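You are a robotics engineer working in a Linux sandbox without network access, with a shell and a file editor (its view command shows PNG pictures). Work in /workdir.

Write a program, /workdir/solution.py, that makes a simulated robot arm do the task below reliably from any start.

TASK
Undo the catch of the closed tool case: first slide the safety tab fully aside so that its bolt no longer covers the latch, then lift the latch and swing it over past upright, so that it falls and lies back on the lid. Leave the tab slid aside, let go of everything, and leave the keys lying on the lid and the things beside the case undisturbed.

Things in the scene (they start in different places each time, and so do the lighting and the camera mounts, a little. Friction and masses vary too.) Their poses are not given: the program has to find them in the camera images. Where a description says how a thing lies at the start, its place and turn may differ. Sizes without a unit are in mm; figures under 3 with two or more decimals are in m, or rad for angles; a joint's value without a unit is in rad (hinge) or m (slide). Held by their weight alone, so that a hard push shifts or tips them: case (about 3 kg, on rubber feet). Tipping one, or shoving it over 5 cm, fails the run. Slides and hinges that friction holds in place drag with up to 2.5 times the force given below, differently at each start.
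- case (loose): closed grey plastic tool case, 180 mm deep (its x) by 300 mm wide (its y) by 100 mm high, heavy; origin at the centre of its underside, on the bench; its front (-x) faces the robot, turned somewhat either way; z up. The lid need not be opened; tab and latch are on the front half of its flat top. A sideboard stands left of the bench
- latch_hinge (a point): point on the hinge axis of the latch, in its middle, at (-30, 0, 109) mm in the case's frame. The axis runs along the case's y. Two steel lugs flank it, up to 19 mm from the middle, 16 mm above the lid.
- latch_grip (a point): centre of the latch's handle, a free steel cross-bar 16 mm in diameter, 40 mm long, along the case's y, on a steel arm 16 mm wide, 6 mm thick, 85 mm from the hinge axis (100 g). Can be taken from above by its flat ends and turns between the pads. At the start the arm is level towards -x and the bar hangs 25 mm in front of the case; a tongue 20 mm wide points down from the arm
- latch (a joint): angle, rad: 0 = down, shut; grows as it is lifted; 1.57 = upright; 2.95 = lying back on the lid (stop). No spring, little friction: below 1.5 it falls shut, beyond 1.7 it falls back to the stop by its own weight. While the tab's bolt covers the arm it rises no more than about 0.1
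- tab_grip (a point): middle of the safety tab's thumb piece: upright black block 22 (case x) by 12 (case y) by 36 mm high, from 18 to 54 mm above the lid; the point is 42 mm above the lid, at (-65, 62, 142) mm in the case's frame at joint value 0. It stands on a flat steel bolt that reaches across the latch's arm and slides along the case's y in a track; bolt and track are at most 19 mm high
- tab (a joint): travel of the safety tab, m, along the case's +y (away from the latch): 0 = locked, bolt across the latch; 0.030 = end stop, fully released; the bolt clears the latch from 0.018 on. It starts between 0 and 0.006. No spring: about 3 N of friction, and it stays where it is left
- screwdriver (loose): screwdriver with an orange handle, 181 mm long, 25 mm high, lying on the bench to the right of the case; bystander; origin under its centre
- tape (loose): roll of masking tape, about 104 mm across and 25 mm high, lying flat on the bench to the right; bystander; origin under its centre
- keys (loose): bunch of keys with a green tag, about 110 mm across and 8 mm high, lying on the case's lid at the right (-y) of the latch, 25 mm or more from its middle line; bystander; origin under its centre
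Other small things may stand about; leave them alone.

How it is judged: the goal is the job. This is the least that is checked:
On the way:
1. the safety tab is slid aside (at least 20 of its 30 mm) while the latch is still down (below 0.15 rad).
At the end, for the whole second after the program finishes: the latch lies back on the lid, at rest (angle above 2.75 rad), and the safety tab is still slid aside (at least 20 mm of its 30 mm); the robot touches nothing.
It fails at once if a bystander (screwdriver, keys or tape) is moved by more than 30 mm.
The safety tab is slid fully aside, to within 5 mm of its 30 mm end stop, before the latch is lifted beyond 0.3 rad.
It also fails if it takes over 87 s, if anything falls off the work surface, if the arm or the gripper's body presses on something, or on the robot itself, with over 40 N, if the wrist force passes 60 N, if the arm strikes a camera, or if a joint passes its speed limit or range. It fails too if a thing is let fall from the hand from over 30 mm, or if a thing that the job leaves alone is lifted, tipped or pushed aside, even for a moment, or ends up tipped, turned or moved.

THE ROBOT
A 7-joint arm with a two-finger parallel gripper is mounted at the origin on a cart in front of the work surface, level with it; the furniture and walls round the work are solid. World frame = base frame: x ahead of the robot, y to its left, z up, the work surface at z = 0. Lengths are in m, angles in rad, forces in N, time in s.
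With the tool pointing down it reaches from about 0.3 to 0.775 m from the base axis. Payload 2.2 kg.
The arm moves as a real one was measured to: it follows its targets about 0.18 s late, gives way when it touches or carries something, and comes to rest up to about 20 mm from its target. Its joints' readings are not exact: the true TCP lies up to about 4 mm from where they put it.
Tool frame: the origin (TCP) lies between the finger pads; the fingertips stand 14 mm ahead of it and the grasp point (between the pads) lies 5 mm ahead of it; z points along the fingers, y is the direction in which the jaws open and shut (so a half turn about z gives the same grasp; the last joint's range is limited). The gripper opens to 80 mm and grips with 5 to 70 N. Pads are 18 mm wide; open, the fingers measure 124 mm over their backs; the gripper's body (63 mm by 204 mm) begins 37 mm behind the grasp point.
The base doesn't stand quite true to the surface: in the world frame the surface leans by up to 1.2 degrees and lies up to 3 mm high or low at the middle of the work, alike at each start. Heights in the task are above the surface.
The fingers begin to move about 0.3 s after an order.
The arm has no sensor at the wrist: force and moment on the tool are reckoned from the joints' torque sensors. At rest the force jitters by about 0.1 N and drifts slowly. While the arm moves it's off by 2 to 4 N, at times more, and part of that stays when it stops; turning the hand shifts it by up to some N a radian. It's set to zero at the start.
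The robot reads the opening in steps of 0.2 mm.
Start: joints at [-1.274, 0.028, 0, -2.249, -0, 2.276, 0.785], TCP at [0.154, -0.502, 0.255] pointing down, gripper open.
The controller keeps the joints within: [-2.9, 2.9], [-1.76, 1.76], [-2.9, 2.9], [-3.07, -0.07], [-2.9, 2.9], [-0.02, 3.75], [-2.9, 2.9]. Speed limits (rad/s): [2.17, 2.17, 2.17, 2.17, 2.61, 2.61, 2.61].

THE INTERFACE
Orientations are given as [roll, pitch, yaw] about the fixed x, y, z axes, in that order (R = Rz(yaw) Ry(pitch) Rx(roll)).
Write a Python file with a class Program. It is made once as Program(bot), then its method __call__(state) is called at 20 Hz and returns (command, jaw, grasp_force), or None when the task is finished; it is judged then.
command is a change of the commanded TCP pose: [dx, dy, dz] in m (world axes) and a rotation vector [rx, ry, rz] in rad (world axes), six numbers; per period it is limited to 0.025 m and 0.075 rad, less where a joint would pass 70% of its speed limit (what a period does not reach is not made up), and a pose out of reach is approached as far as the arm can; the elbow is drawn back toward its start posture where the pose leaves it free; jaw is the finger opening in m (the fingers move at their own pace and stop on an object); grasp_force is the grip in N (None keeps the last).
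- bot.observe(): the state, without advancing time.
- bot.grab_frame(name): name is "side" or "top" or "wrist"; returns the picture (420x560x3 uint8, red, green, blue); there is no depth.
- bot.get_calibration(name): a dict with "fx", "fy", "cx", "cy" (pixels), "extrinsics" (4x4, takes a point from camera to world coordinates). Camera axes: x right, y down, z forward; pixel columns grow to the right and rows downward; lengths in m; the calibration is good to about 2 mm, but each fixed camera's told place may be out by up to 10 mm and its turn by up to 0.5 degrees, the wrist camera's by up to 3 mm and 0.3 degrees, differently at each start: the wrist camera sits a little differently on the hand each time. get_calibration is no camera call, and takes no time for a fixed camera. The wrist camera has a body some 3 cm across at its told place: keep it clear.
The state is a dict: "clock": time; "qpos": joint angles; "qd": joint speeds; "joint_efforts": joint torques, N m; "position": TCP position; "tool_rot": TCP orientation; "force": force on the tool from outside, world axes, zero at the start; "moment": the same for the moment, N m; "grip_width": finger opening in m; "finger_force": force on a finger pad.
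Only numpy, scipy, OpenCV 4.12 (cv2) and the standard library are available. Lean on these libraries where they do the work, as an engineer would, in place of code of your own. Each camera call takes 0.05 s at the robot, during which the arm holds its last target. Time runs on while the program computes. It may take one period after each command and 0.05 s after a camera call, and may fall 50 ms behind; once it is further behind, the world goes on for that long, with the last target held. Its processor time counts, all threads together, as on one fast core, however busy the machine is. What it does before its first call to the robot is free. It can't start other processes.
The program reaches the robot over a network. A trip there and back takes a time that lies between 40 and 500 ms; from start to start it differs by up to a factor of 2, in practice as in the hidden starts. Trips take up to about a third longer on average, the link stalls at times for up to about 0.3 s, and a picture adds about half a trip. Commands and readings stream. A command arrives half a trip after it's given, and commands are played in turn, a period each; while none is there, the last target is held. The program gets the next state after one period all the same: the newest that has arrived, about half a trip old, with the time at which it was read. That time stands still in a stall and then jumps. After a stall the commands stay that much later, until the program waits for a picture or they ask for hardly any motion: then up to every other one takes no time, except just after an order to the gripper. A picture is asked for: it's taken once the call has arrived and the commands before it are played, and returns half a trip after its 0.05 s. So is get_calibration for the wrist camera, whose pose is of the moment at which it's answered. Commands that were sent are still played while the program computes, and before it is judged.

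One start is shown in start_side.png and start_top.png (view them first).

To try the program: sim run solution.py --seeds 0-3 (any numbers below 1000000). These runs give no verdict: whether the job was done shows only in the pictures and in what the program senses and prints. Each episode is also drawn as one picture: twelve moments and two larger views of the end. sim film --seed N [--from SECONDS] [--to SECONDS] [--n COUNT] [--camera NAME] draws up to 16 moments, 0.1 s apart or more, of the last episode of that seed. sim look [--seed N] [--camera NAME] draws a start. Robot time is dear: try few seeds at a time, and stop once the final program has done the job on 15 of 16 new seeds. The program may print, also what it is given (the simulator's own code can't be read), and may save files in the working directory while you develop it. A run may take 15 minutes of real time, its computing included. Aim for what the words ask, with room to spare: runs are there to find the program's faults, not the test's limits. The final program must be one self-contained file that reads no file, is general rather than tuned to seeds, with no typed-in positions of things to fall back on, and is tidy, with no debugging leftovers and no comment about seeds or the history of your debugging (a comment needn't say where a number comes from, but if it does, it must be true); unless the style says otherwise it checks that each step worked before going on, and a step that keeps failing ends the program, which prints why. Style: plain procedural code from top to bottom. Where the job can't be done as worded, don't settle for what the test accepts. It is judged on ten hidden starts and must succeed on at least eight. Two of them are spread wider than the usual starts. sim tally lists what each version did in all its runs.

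View /workdir/start_side.png

View /workdir/start_top.png

```bash
cd /workdir; ls -la; sim --help; sim run --help; sim look --help; sim film --help; python3 -V; nproc
```

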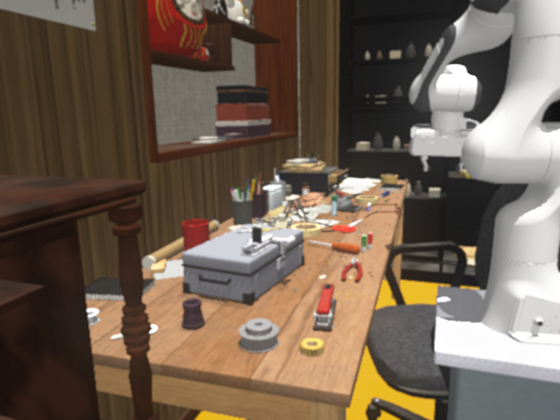

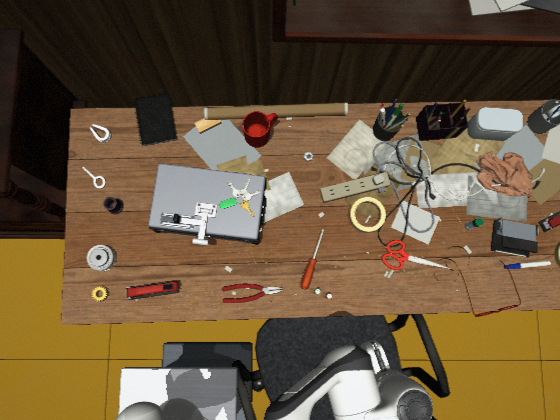

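```text
total 692
drwxr-xr-x  3 agent agent   4096 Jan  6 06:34 .
drwxr-xr-x 23 root  root    4096 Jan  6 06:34 ..
drwxr-xr-x  2 agent agent   4096 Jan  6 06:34 pics
-rw-r--r--  1 agent agent 299622 Jan  1  1970 start_side.png
-rw-r--r--  1 agent agent 391088 Jan  1  1970 start_top.png
usage: sim [-h] {run,look,film,tally} ...

positional arguments:
  {run,look,film,tally}

options:
  -h, --help            show this help message and exit
usage: sim run [-h] [--seeds SEEDS] [--film] program

positional arguments:
  program

options:
  -h, --help     show this help message and exit
  --seeds SEEDS
  --film
usage: sim look [-h] [--seed SEED] [--camera CAMERA]

options:
  -h, --help       show this help message and exit
  --seed SEED
  --camera CAMERA
usage: sim film [-h] [--seed SEED] [--from START] [--to STOP] [--n N]
                [--camera CAMERA]

options:
  -h, --help       show this help message and exit
  --seed SEED
  --from START
  --to STOP
  --n N
  --camera CAMERA
Python 3.13.15
4
```

```bash
cd /workdir; for s in 0 1 2 3; do sim look --seed $s; done; sim look --seed 0 --camera wrist; ls pics; python3 -c "
import cv2
for n,b in (('top',(130,140,290,260)),('side',(170,200,330,320))):
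    i=cv2.imread(f'start_{n}.png')[b[1]:b[3],b[0]:b[2]]
    cv2.imwrite(f'/tmp/z_{n}.png',cv2.resize(i,None,fx=6,fy=6,interpolation=cv2.INTER_CUBIC))
"; pip list 2>/dev/null
```

View /tmp/z_top.png

View /tmp/z_side.png

```text
picture: /workdir/pics/look_1.png
picture: /workdir/pics/look_2.png
picture: /workdir/pics/look_3.png
picture: /workdir/pics/look_4.png
picture: /workdir/pics/look_5.png
look_1.png
look_2.png
look_3.png
look_4.png
look_5.png
```

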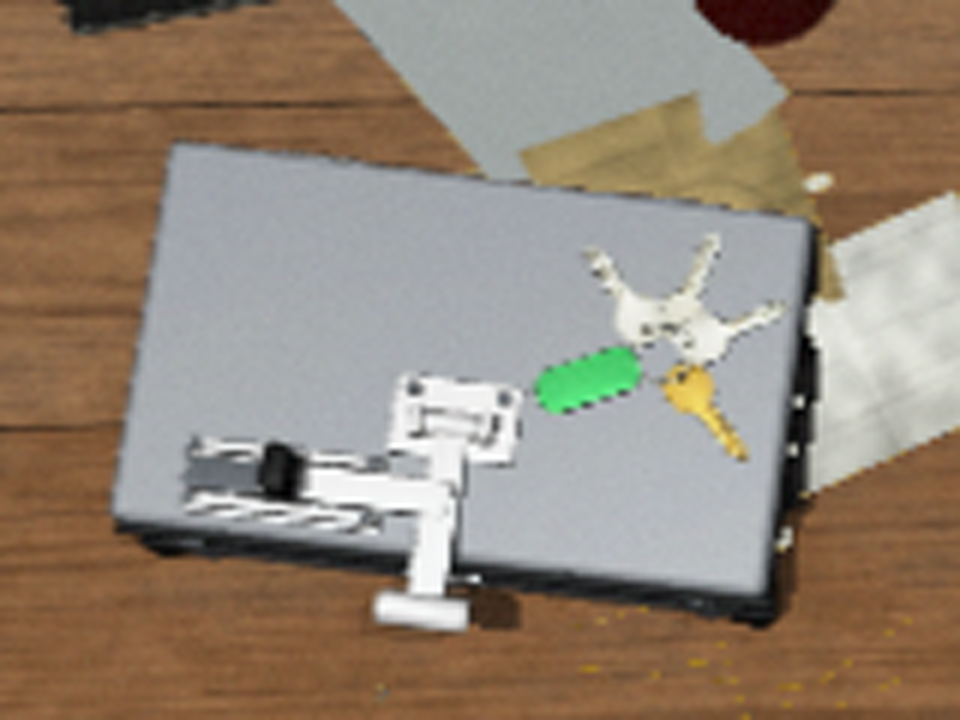

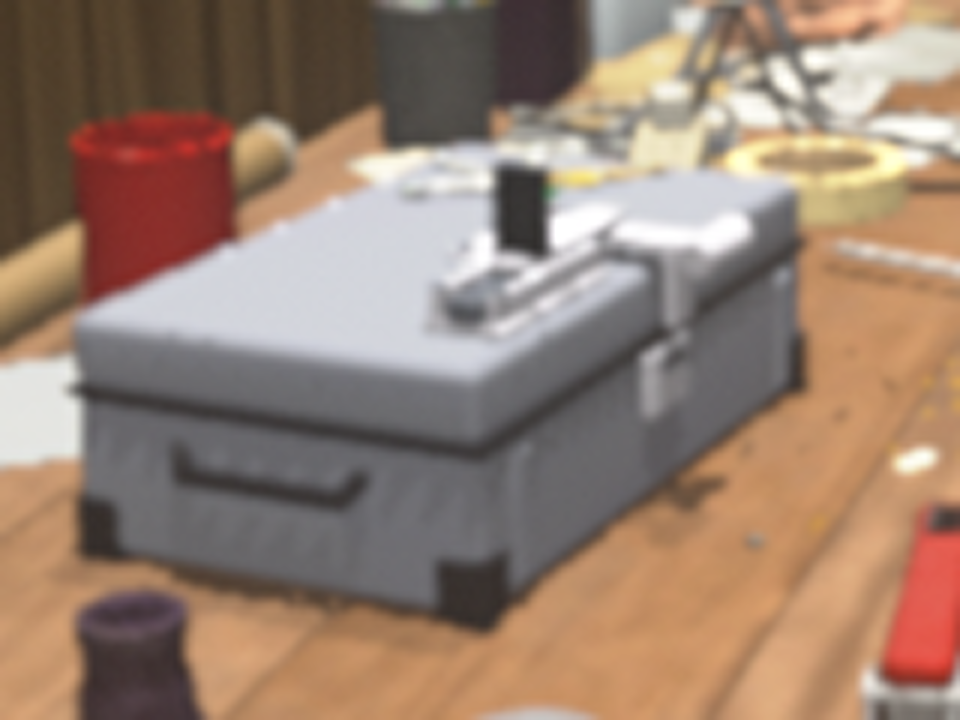

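View /workdir/pics/look_1.png

View /workdir/pics/look_2.png

View /workdir/pics/look_5.png

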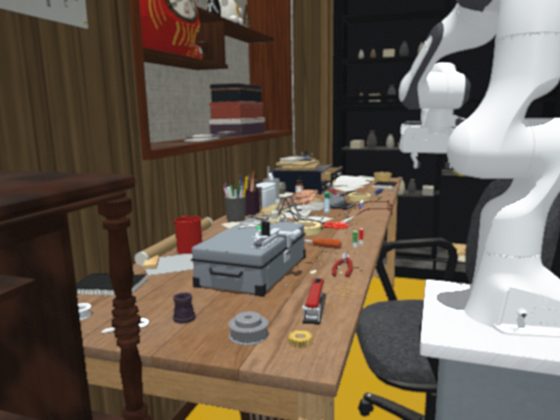

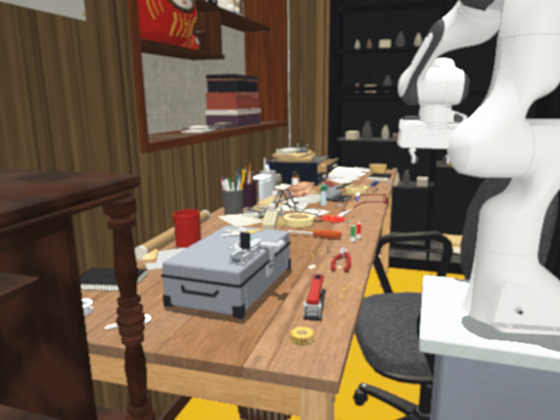

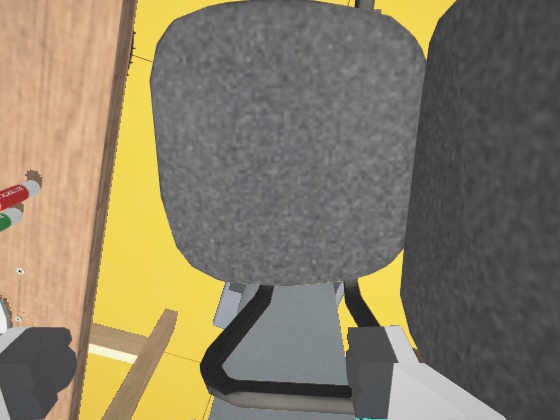

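```bash
cd /workdir; mkdir -p dev; cat > dev/probe.py <<'E'
import numpy as np, cv2, pickle, time
np.set_printoptions(precision=4, suppress=True)
class Program:
    def __init__(s, bot):
        s.bot=bot
    def __call__(s, st):
        b=s.bot
        print(st)
        for n in ('top','side','wrist'):
            print(n,b.get_calibration(n), b.observe()['clock'])
            b.grab_frame(n); print(b.observe()['clock'])
        return None
E
sim run dev/probe.py --seeds 0; for s in $(seq 0 23); do p=$(sim look --seed $s --camera top | cut -d' ' -f2); cp $p dev/top_$s.png; done
python3 -c "
import cv2,numpy as np
ims=[cv2.imread(f'dev/top_{s}.png')[90:330,60:360] for s in range(24)]
cv2.imwrite('/tmp/m.png',np.vstack([np.hstack(ims[i*6:i*6+6]) for i in range(4)]))"; sim tally
```

View /tmp/m.png

```text
seed 0: ran (2.36 s)
  peaks (forces smoothed over 0.04 s; joint_speed as a share of its limit): {'wrist_N': 0.07, 'joint_speed': 0.0}
  printed:
    {'clock': 0.0, 'qpos': array([-1.2741,  0.0276,  0.0001, -2.2526, -0.    ,  2.2766,  0.7854]), 'qd': array([-0.0024, -0.0013, -0.0021,  0.    ,  0.0011,  0.0037,  0.0002]), 'joint_efforts': array([  0.4811, -29.7042,   0.4964,  21.35  ,   0.4659,   2.4129,
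             0.0299]), 'position': array([ 0.1531, -0.5007,  0.2531]), 'tool_rot': array([-3.1416,  0.0036, -1.274 ]), 'force': array([0., 0., 0.]), 'moment': array([-0.0024, -0.0016, -0.0037]), 'finger_force': 0.0, 'grip_width': 0.08058499999999999}
    top {'fx': 502.5411917192483, 'fy': 502.5411917192483, 'cx': 285.18535338123786, 'cy': 215.43580038678687, 'extrinsics': array([[-0.0001, -0.9886,  0.1503,  0.377 ],
           [-0.9998, -0.0026, -0.0179, -0.2307],
           [ 0.0181, -0.1503, -0.9885,  1.4531],
           [ 0.    ,  0.    ,  0.    ,  1.    ]])} 0.0
    0.2
    side {'fx': 458.8967066351404, 'fy': 458.8967066351404, 'cx': 281.82206746018585, 'cy': 212.79059285561198, 'extrinsics': array([[-0.947 , -0.0719,  0.313 ,  0.1434],
           [-0.3212,  0.1995, -0.9258,  0.9546],
           [ 0.0041, -0.9773, -0.212 ,  0.3853],
           [ 0.    ,  0.    ,  0.    ,  1.    ]])} 0.2
    0.5167
    wrist {'fx': 374.8504322655176, 'fy': 374.8504322655176, 'cx': 286.36320681157025, 'cy': 213.61250183170347, 'extrinsics': array([[-0.9567, -0.2746, -0.0971,  0.1505],
           [-0.2912,  0.9017,  0.3197, -0.5753],
           [-0.0002,  0.3341, -0.9425,  0.3318],
           [ 0.    ,  0.    ,  0.    ,  1.    ]])} 0.6667
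    0.9833
1 run
version 1, dev/probe.py: 1 runs, on seeds 0; peak wrist force 0 N, highest fall 0 mm, largest shift of a thing to be left alone 0 mm
The program as it stands hasn't run.
```

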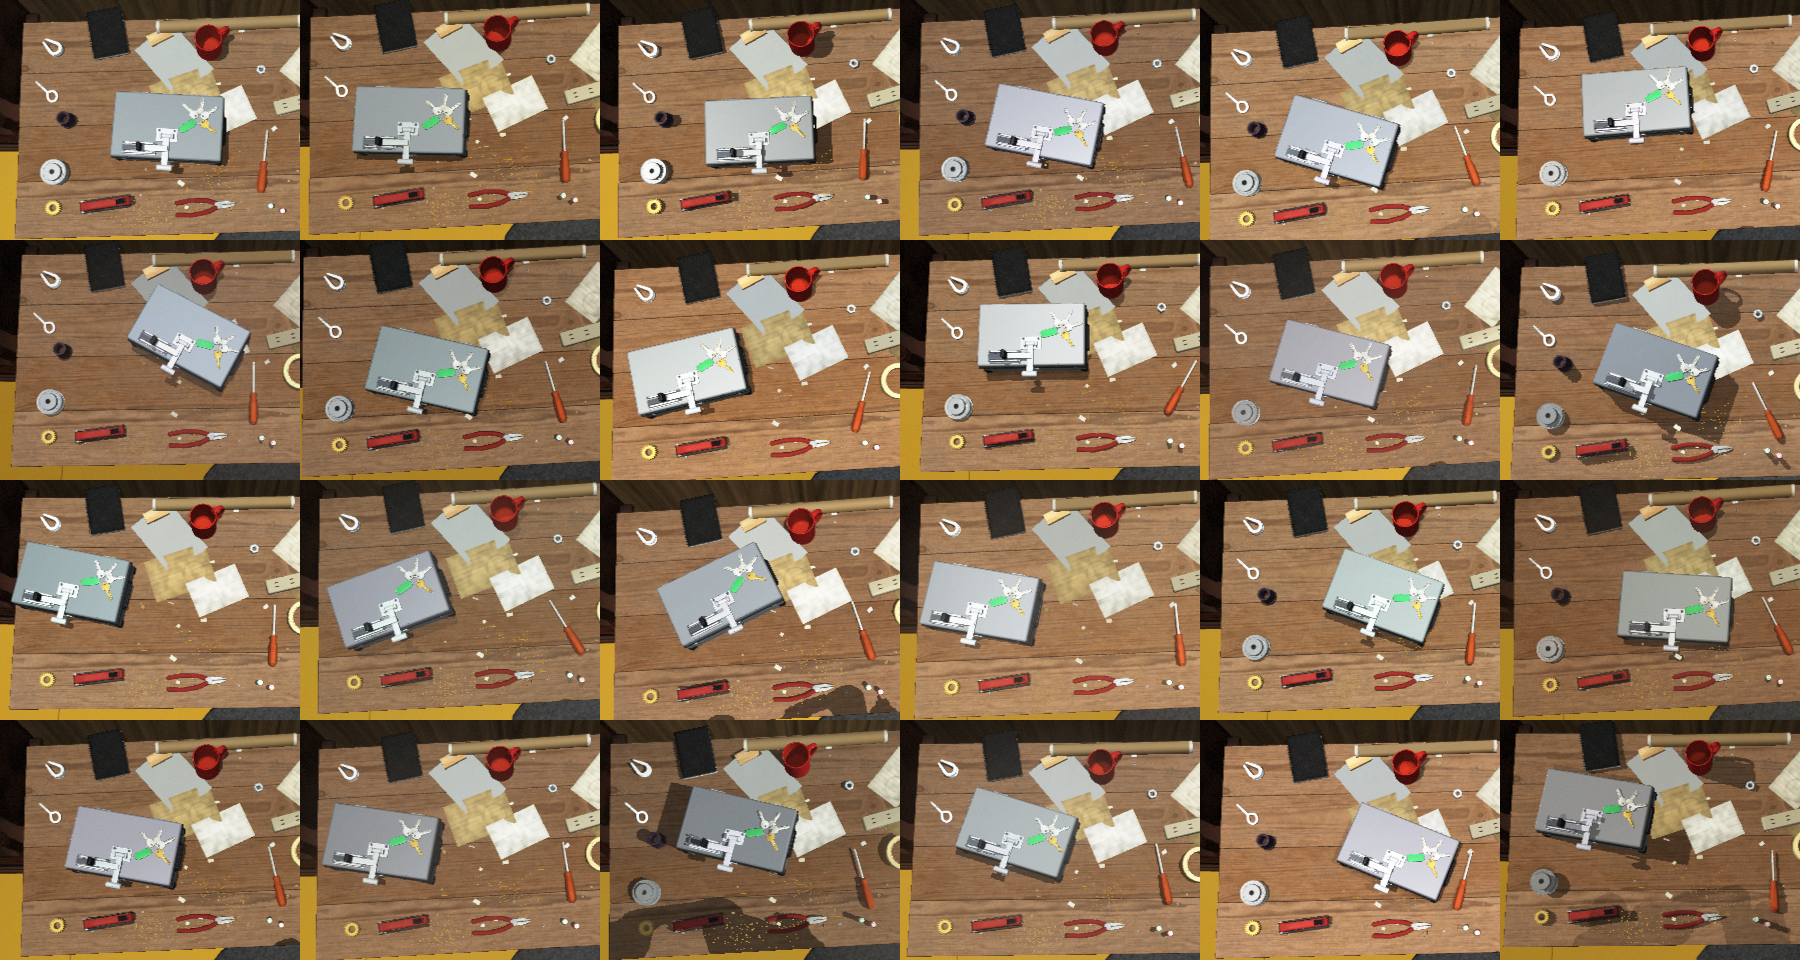

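```bash
cd /workdir; for s in $(seq 24 71); do p=$(sim look --seed $s --camera top | cut -d' ' -f2); mv $p dev/top_$s.png; done
cat > dev/coarse.py <<'E'
import numpy as np, cv2
from scipy.spatial.transform import Rotation as Rot
LID_Z=0.1
def project(cal, pts):
    T=np.asarray(cal['extrinsics']); c=(np.asarray(pts)-T[:3,3])@T[:3,:3]
    return np.stack([cal['fx']*c[...,0]/c[...,2]+cal['cx'], cal['fy']*c[...,1]/c[...,2]+cal['cy']],-1)
def find_case(img, cal):
    step=0.0025
    xs=np.arange(0.25,0.95,step); ys=np.arange(-0.45,0.55,step)
    X,Y=np.meshgrid(xs,ys,indexing='ij')
    uv=project(cal,np.dstack([X,Y,np.full_like(X,LID_Z)])).astype(np.float32)
    plan=cv2.remap(img,uv,None,cv2.INTER_LINEAR).astype(np.float32)
    hi=plan.max(2); lo=plan.min(2)
    grey=np.clip((0.35-(hi-lo)/(hi+1))/0.2,0,1)*np.clip((hi-50)/30,0,1)
    light=np.log(plan.mean(2)+20)
    n=72
    u,v=np.meshgrid(np.arange(-n,n+1)*step,np.arange(-n,n+1)*step,indexing='ij')
    best=(-1,)
    for yaw in np.radians(np.arange(-60,61,3)):
        x=u*np.cos(yaw)+v*np.sin(yaw); y=-u*np.sin(yaw)+v*np.cos(yaw)
        def box(x0,x1,y0,y1):
            return ((x>x0)&(x<x1)&(y>y0)&(y<y1)).astype(np.float32)
        lid=box(-.09,.09,-.15,.15); rim=box(-.105,.105,-.165,.165)-lid
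        k=lid/lid.sum()-rim/rim.sum()
        steel=np.maximum.reduce([box(-.045,-.015,-.025,.025),box(-.12,-.03,-.008,.008),box(-.074,-.056,0,.05)])
        thumb=box(-.076,-.054,.06,.075)
        bare=box(0,.08,.0,.14)
        k2=steel/steel.sum()-0.5*thumb/thumb.sum()-0.5*bare/bare.sum()
        s1=cv2.filter2D(grey,-1,k); s2=cv2.filter2D(light,-1,k2)
        s=s1+0.3*np.minimum(s2,1)
        i,j=np.unravel_index(s.argmax(),s.shape)
        if s[i,j]>best[0]: best=(s[i,j],xs[i],ys[j],yaw,s1[i,j],s2[i,j])
    return best
if __name__=='__main__':
    import time
    cal={'fx': 502.54, 'fy': 502.54, 'cx': 285.185, 'cy': 215.436, 'extrinsics': np.array([[-0.0001, -0.9886,  0.1503,  0.377 ],[-0.9998, -0.0026, -0.0179, -0.2307],[ 0.0181, -0.1503, -0.9885,  1.4531],[0,0,0,1]])}
    out=[]
    for s in range(72):
        im=cv2.imread(f'dev/top_{s}.png'); t=time.time(); b=find_case(im[...,::-1].copy(),cal)
        print(s,np.round(b,3),round(time.time()-t,2))
        R=Rot.from_euler('z',b[3]).as_matrix()
        c=project(cal,np.array([[-.09,-.15,.1],[-.09,.15,.1],[.09,.15,.1],[.09,-.15,.1]])@R.T+[b[1],b[2],0])
        cv2.polylines(im,[(c*16).astype(np.int32)],True,(0,0,255),1,cv2.LINE_AA,4)
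        m=c.mean(0).astype(int); out.append(im[m[1]-70:m[1]+70,m[0]-80:m[0]+80])
    cv2.imwrite('/tmp/m.png',np.vstack([np.hstack(out[i*9:i*9+9]) for i in range(8)]))
E
python3 dev/coarse.py
```

View /tmp/m.png

```text
0 [ 0.981  0.583 -0.095 -0.052  0.771  0.701] 1.89
1 [ 1.015  0.6    0.063 -0.052  0.832  0.61 ] 1.9
2 [ 1.     0.573 -0.07   0.052  0.816  0.614] 2.0
3 [ 0.97   0.588 -0.032 -0.209  0.782  0.629] 1.92
4 [ 0.963  0.543 -0.012 -0.314  0.754  0.699] 1.89
5 [ 0.853  0.655 -0.007  0.052  0.629  0.747] 1.87
6 [ 0.742  0.673 -0.152 -0.524  0.567  0.585] 1.88
7 [ 0.989  0.575  0.015 -0.209  0.781  0.696] 1.91
8 [1.023 0.57  0.125 0.209 0.819 0.682] 1.93
9 [0.92  0.67  0.005 0.    0.749 0.57 ] 1.91
10 [ 0.911  0.593  0.008 -0.262  0.754  0.525] 1.94
11 [ 1.014  0.575 -0.062 -0.314  0.767  0.823] 1.87
12 [ 1.1    0.653  0.173 -0.209  0.832  0.894] 1.9
13 [0.921 0.605 0.12  0.314 0.705 0.721] 1.97
14 [0.76  0.62  0.038 0.419 0.541 0.73 ] 1.9
15 [ 0.864  0.595  0.145 -0.209  0.703  0.537] 1.89
16 [ 0.886  0.615 -0.137 -0.367  0.68   0.685] 1.93
17 [ 0.944  0.583 -0.117 -0.052  0.764  0.598] 1.97
18 [ 1.066  0.585  0.025 -0.209  0.845  0.736] 1.99
19 [ 1.029  0.598  0.143 -0.157  0.825  0.677] 1.87
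20 [ 0.951  0.633 -0.01  -0.262  0.706  0.815] 1.9
21 [ 0.916  0.623  0.045 -0.314  0.77   0.487] 1.86
22 [ 0.927  0.573 -0.18  -0.367  0.743  0.612] 1.87
23 [ 0.973  0.69   0.11  -0.209  0.749  0.746] 1.9
24 [ 0.836  0.655 -0.07   0.157  0.657  0.598] 1.92
25 [ 0.803  0.643 -0.17  -0.262  0.64   0.542] 1.96
26 [ 0.902  0.56  -0.095  0.     0.721  0.603] 1.9
27 [ 0.937  0.64  -0.09   0.105  0.747  0.63 ] 1.86
28 [ 1.071  0.563  0.05  -0.576  0.862  0.698] 1.84
29 [ 1.061  0.598 -0.002 -0.367  0.797  0.881] 1.84
30 [ 0.845  0.638 -0.145  0.262  0.7    0.483] 1.89
31 [ 0.821  0.65  -0.087  0.209  0.654  0.558] 1.92
32 [ 1.086  0.56   0.023 -0.471  0.85   0.787] 1.87
33 [ 0.947  0.538 -0.082 -0.052  0.722  0.751] 1.88
34 [0.87  0.62  0.015 0.209 0.744 0.42 ] 1.86
35 [ 0.656  0.65  -0.115  0.105  0.544  0.373] 1.85
36 [ 0.937  0.578 -0.047 -0.209  0.75   0.622] 1.89
37 [1.057 0.568 0.048 0.419 0.888 0.563] 1.91
38 [ 0.82   0.615 -0.06   0.209  0.62   0.668] 1.92
39 [0.965 0.61  0.038 0.209 0.766 0.661] 1.88
40 [ 0.91   0.608 -0.047 -0.314  0.763  0.49 ] 1.87
41 [0.949 0.588 0.06  0.471 0.752 0.654] 1.87
42 [ 0.763  0.625 -0.147 -0.367  0.592  0.571] 1.87
43 [ 0.927  0.61  -0.052 -0.262  0.769  0.527] 1.88
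44 [ 1.014  0.605 -0.165  0.052  0.8    0.713] 1.87
45 [ 0.945  0.583 -0.095 -0.262  0.733  0.706] 1.89
46 [ 0.946  0.608 -0.057 -0.209  0.763  0.612] 1.86
47 [1.045 0.548 0.088 0.209 0.821 0.745] 1.89
48 [ 0.912  0.588 -0.035  0.262  0.718  0.647] 1.86
49 [ 1.019  0.605  0.05  -0.052  0.803  0.719] 1.86
50 [0.981 0.635 0.05  0.157 0.755 0.752] 1.87
51 [0.964 0.663 0.095 0.105 0.712 0.84 ] 1.85
52 [ 1.026  0.628  0.085 -0.314  0.796  0.766] 1.85
53 [ 0.986  0.56  -0.092 -0.314  0.747  0.797] 1.89
54 [ 0.66   0.64  -0.06   0.157  0.535  0.416] 1.88
55 [ 1.054  0.603  0.105 -0.052  0.838  0.718] 1.84
56 [ 0.943  0.593 -0.117  0.105  0.754  0.631] 1.85
57 [0.941 0.585 0.023 0.314 0.713 0.76 ] 1.86
58 [ 0.936  0.625 -0.027 -0.262  0.749  0.625] 1.84
59 [ 0.965  0.54  -0.025  0.052  0.755  0.698] 1.85
60 [ 0.857  0.568 -0.147 -0.105  0.714  0.476] 1.86
61 [ 1.065  0.618  0.073 -0.157  0.862  0.677] 1.83
62 [1.077 0.543 0.168 0.105 0.841 0.786] 1.83
63 [ 1.006  0.595  0.16  -0.157  0.817  0.632] 1.8
64 [ 1.053  0.535  0.048 -0.209  0.838  0.718] 1.82
65 [ 0.911  0.573 -0.025  0.     0.729  0.605] 1.82
66 [0.989 0.595 0.045 0.157 0.762 0.756] 1.8
67 [ 0.997  0.565 -0.18  -0.157  0.781  0.72 ] 1.81
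68 [ 0.904  0.548 -0.032 -0.209  0.726  0.593] 1.81
69 [0.787 0.628 0.088 0.471 0.619 0.559] 1.84
70 [ 0.731  0.66   0.005 -0.157  0.613  0.393] 1.85
71 [0.799 0.643 0.    0.105 0.603 0.653] 1.85
```

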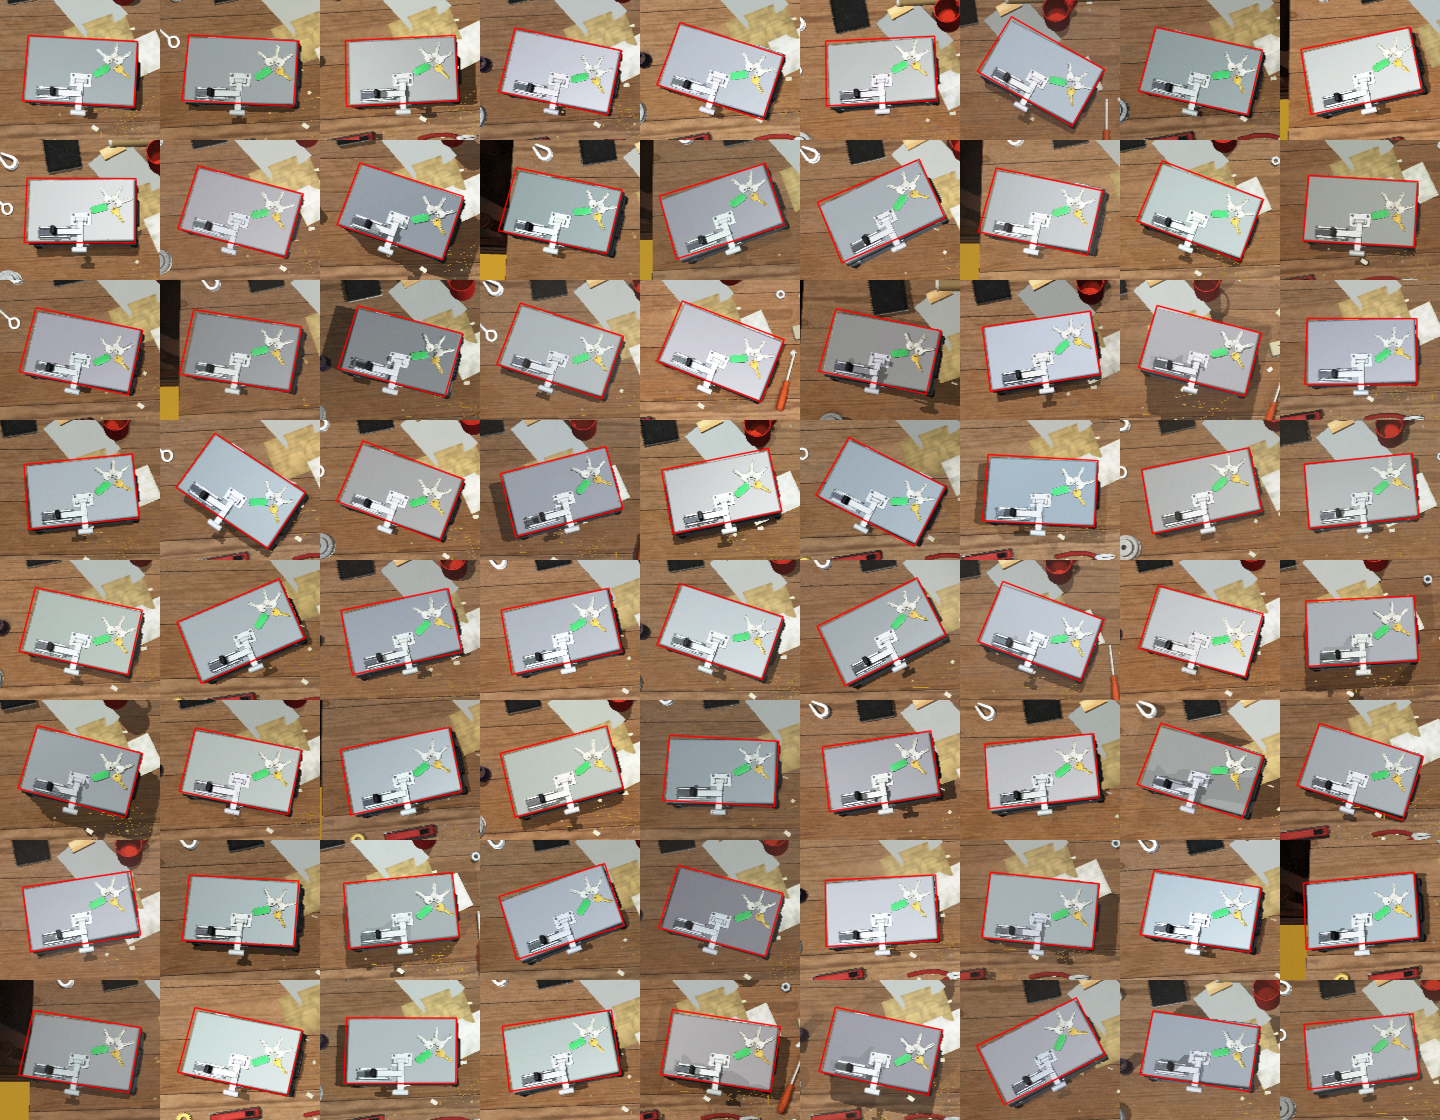

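```bash
cd /workdir; python3 - <<'E'
src=open('dev/coarse.py').read().split("if __name__")[0]
src+='''
import pickle, os, glob
np.set_printoptions(precision=4, suppress=True)
class Program:
    def __init__(s,bot):
        s.bot=bot; s.log=[]; s.views=[]; s.gen=None; s.jaw=0.08
    def __call__(s,st):
        s.st=st
        if s.gen is None:
            s.p=np.array(st['position']); s.R=Rot.from_euler('xyz',st['tool_rot']); s.gen=s.run()
        c=next(s.gen,None)
        s.log.append((dict(st),s.p.copy(),s.R.as_rotvec()))
        if c is None:
            pickle.dump((s.log,s.views,s.case),open(f"/workdir/dev/exp_{len(glob.glob('/workdir/dev/exp_*'))}.pkl",'wb')); return None
        return c,s.jaw,20
    def step(s,p,R):
        c=np.r_[p-s.p,(R*s.R.inv()).as_rotvec()]; s.p=p; s.R=R; return c
    def move(s,p,R,T):
        p0,R0=s.p,s.R; rv=(R*R0.inv()).as_rotvec(); n=int(T*20)
        for i in range(1,n+1):
            a=.5-.5*np.cos(np.pi*i/n)
            yield s.step(p0+a*(p-p0),Rot.from_rotvec(a*rv)*R0)
    def wait(s,T):
        for i in range(int(T*20)): yield np.zeros(6)
    def look(s):
        im=s.bot.grab_frame('wrist'); cal=s.bot.get_calibration('wrist'); s.views.append((im,cal,s.bot.observe()))
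    def run(s):
        b=find_case(s.bot.grab_frame('top'),s.bot.get_calibration('top')); s.case=b; print(b)
        C=Rot.from_euler('z',b[3]); o=np.array([b[1],b[2],0])
        def tool(t): return C*Rot.from_euler('y',-t)*Rot.from_euler('x',np.pi)
        yield from s.move(np.array([.36,-.36,.36]),Rot.from_euler('xyz',[np.pi,0,-.7]),2)
        for p,t,T in (([-.07,0.02,.33],.3,2.5),([-.09,.03,.24],.3,1.2),([-.065,.06,.19],.0,1.2),([-.115,0,.18],.26,1.2)):
            P=o+C.apply(p)
            yield from s.move(P,tool(t),T)
            yield from s.wait(1.0)
            for k in range(2):
                e=P-s.st['position']; er=(tool(t)*Rot.from_euler('xyz',s.st['tool_rot']).inv()).as_rotvec(); print(round(s.st['clock'],2),e,er,s.st['force'])
                yield from s.move(s.p+e,Rot.from_rotvec(er)*s.R,.3)
                yield from s.wait(.8)
            print(' final',P-s.st['position'])
            s.look()
        s.jaw=0.0
        yield from s.wait(2)
        s.look()
'''
open('dev/exp.py','w').write(src)
E
sim run dev/exp.py --seeds 4; python3 - <<'E'
import pickle,cv2,numpy as np
log,views,case=pickle.load(open('/workdir/dev/exp_0.pkl','rb'))
ims=[v[0][...,::-1] for v in views]; ims.append(ims[0]*0)
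cv2.imwrite('/tmp/m.png',np.vstack([np.hstack(ims[:3]),np.hstack(ims[3:6])]))
E
```

View /tmp/m.png

```text
seed 4: ran (28.04 s, 1.24 s of it while the program computed)
  peaks (forces smoothed over 0.04 s; joint_speed as a share of its limit): {'wrist_N': 0.96, 'joint_speed': 0.25}
  printed:
    (np.float32(0.9852044), np.float64(0.5525000000000002), np.float64(-0.03249999999999964), np.float64(-0.3141592653589793), np.float32(0.76740646), np.float32(0.72599316))
    6.93 [0.0051 0.0014 0.001 ] [-0.0004 -0.0063 -0.013 ] [ 4.637  -2.9011  1.6202]
    8.03 [0.0031 0.0001 0.0023] [ 0.      0.0003 -0.0004] [ 4.6367 -2.0599  0.2631]
     final [-0.0008 -0.0002  0.0002]
    11.89 [0.0014 0.0017 0.0004] [-0.001  -0.0105 -0.0117] [3.9967 0.5516 2.1176]
    13.0 [ 0.0003  0.0002 -0.0007] [0.0011 0.0001 0.0003] [3.7382 0.8406 1.4486]
     final [ 0.0002  0.     -0.0005]
    16.73 [0.0045 0.002  0.0034] [0.0148 0.0187 0.0124] [ 2.6379 -1.2889  1.1431]
    17.83 [ 0.0007  0.0002 -0.0007] [ 0.0014 -0.0001  0.0004] [ 4.5606 -0.4751  0.3059]
     final [ 0.0001  0.     -0.0002]
    21.62 [-0.0031  0.0005  0.0061] [-0.0035 -0.0167 -0.0112] [3.1362 0.7485 1.0976]
    22.71 [-0.0004 -0.0001 -0.0002] [-0.0007 -0.0001 -0.0013] [4.2605 1.1911 0.4019]
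     final [-0.      0.      0.0001]
seed 4 drawn, picture: /workdir/pics/film_2_4.png
1 run
```

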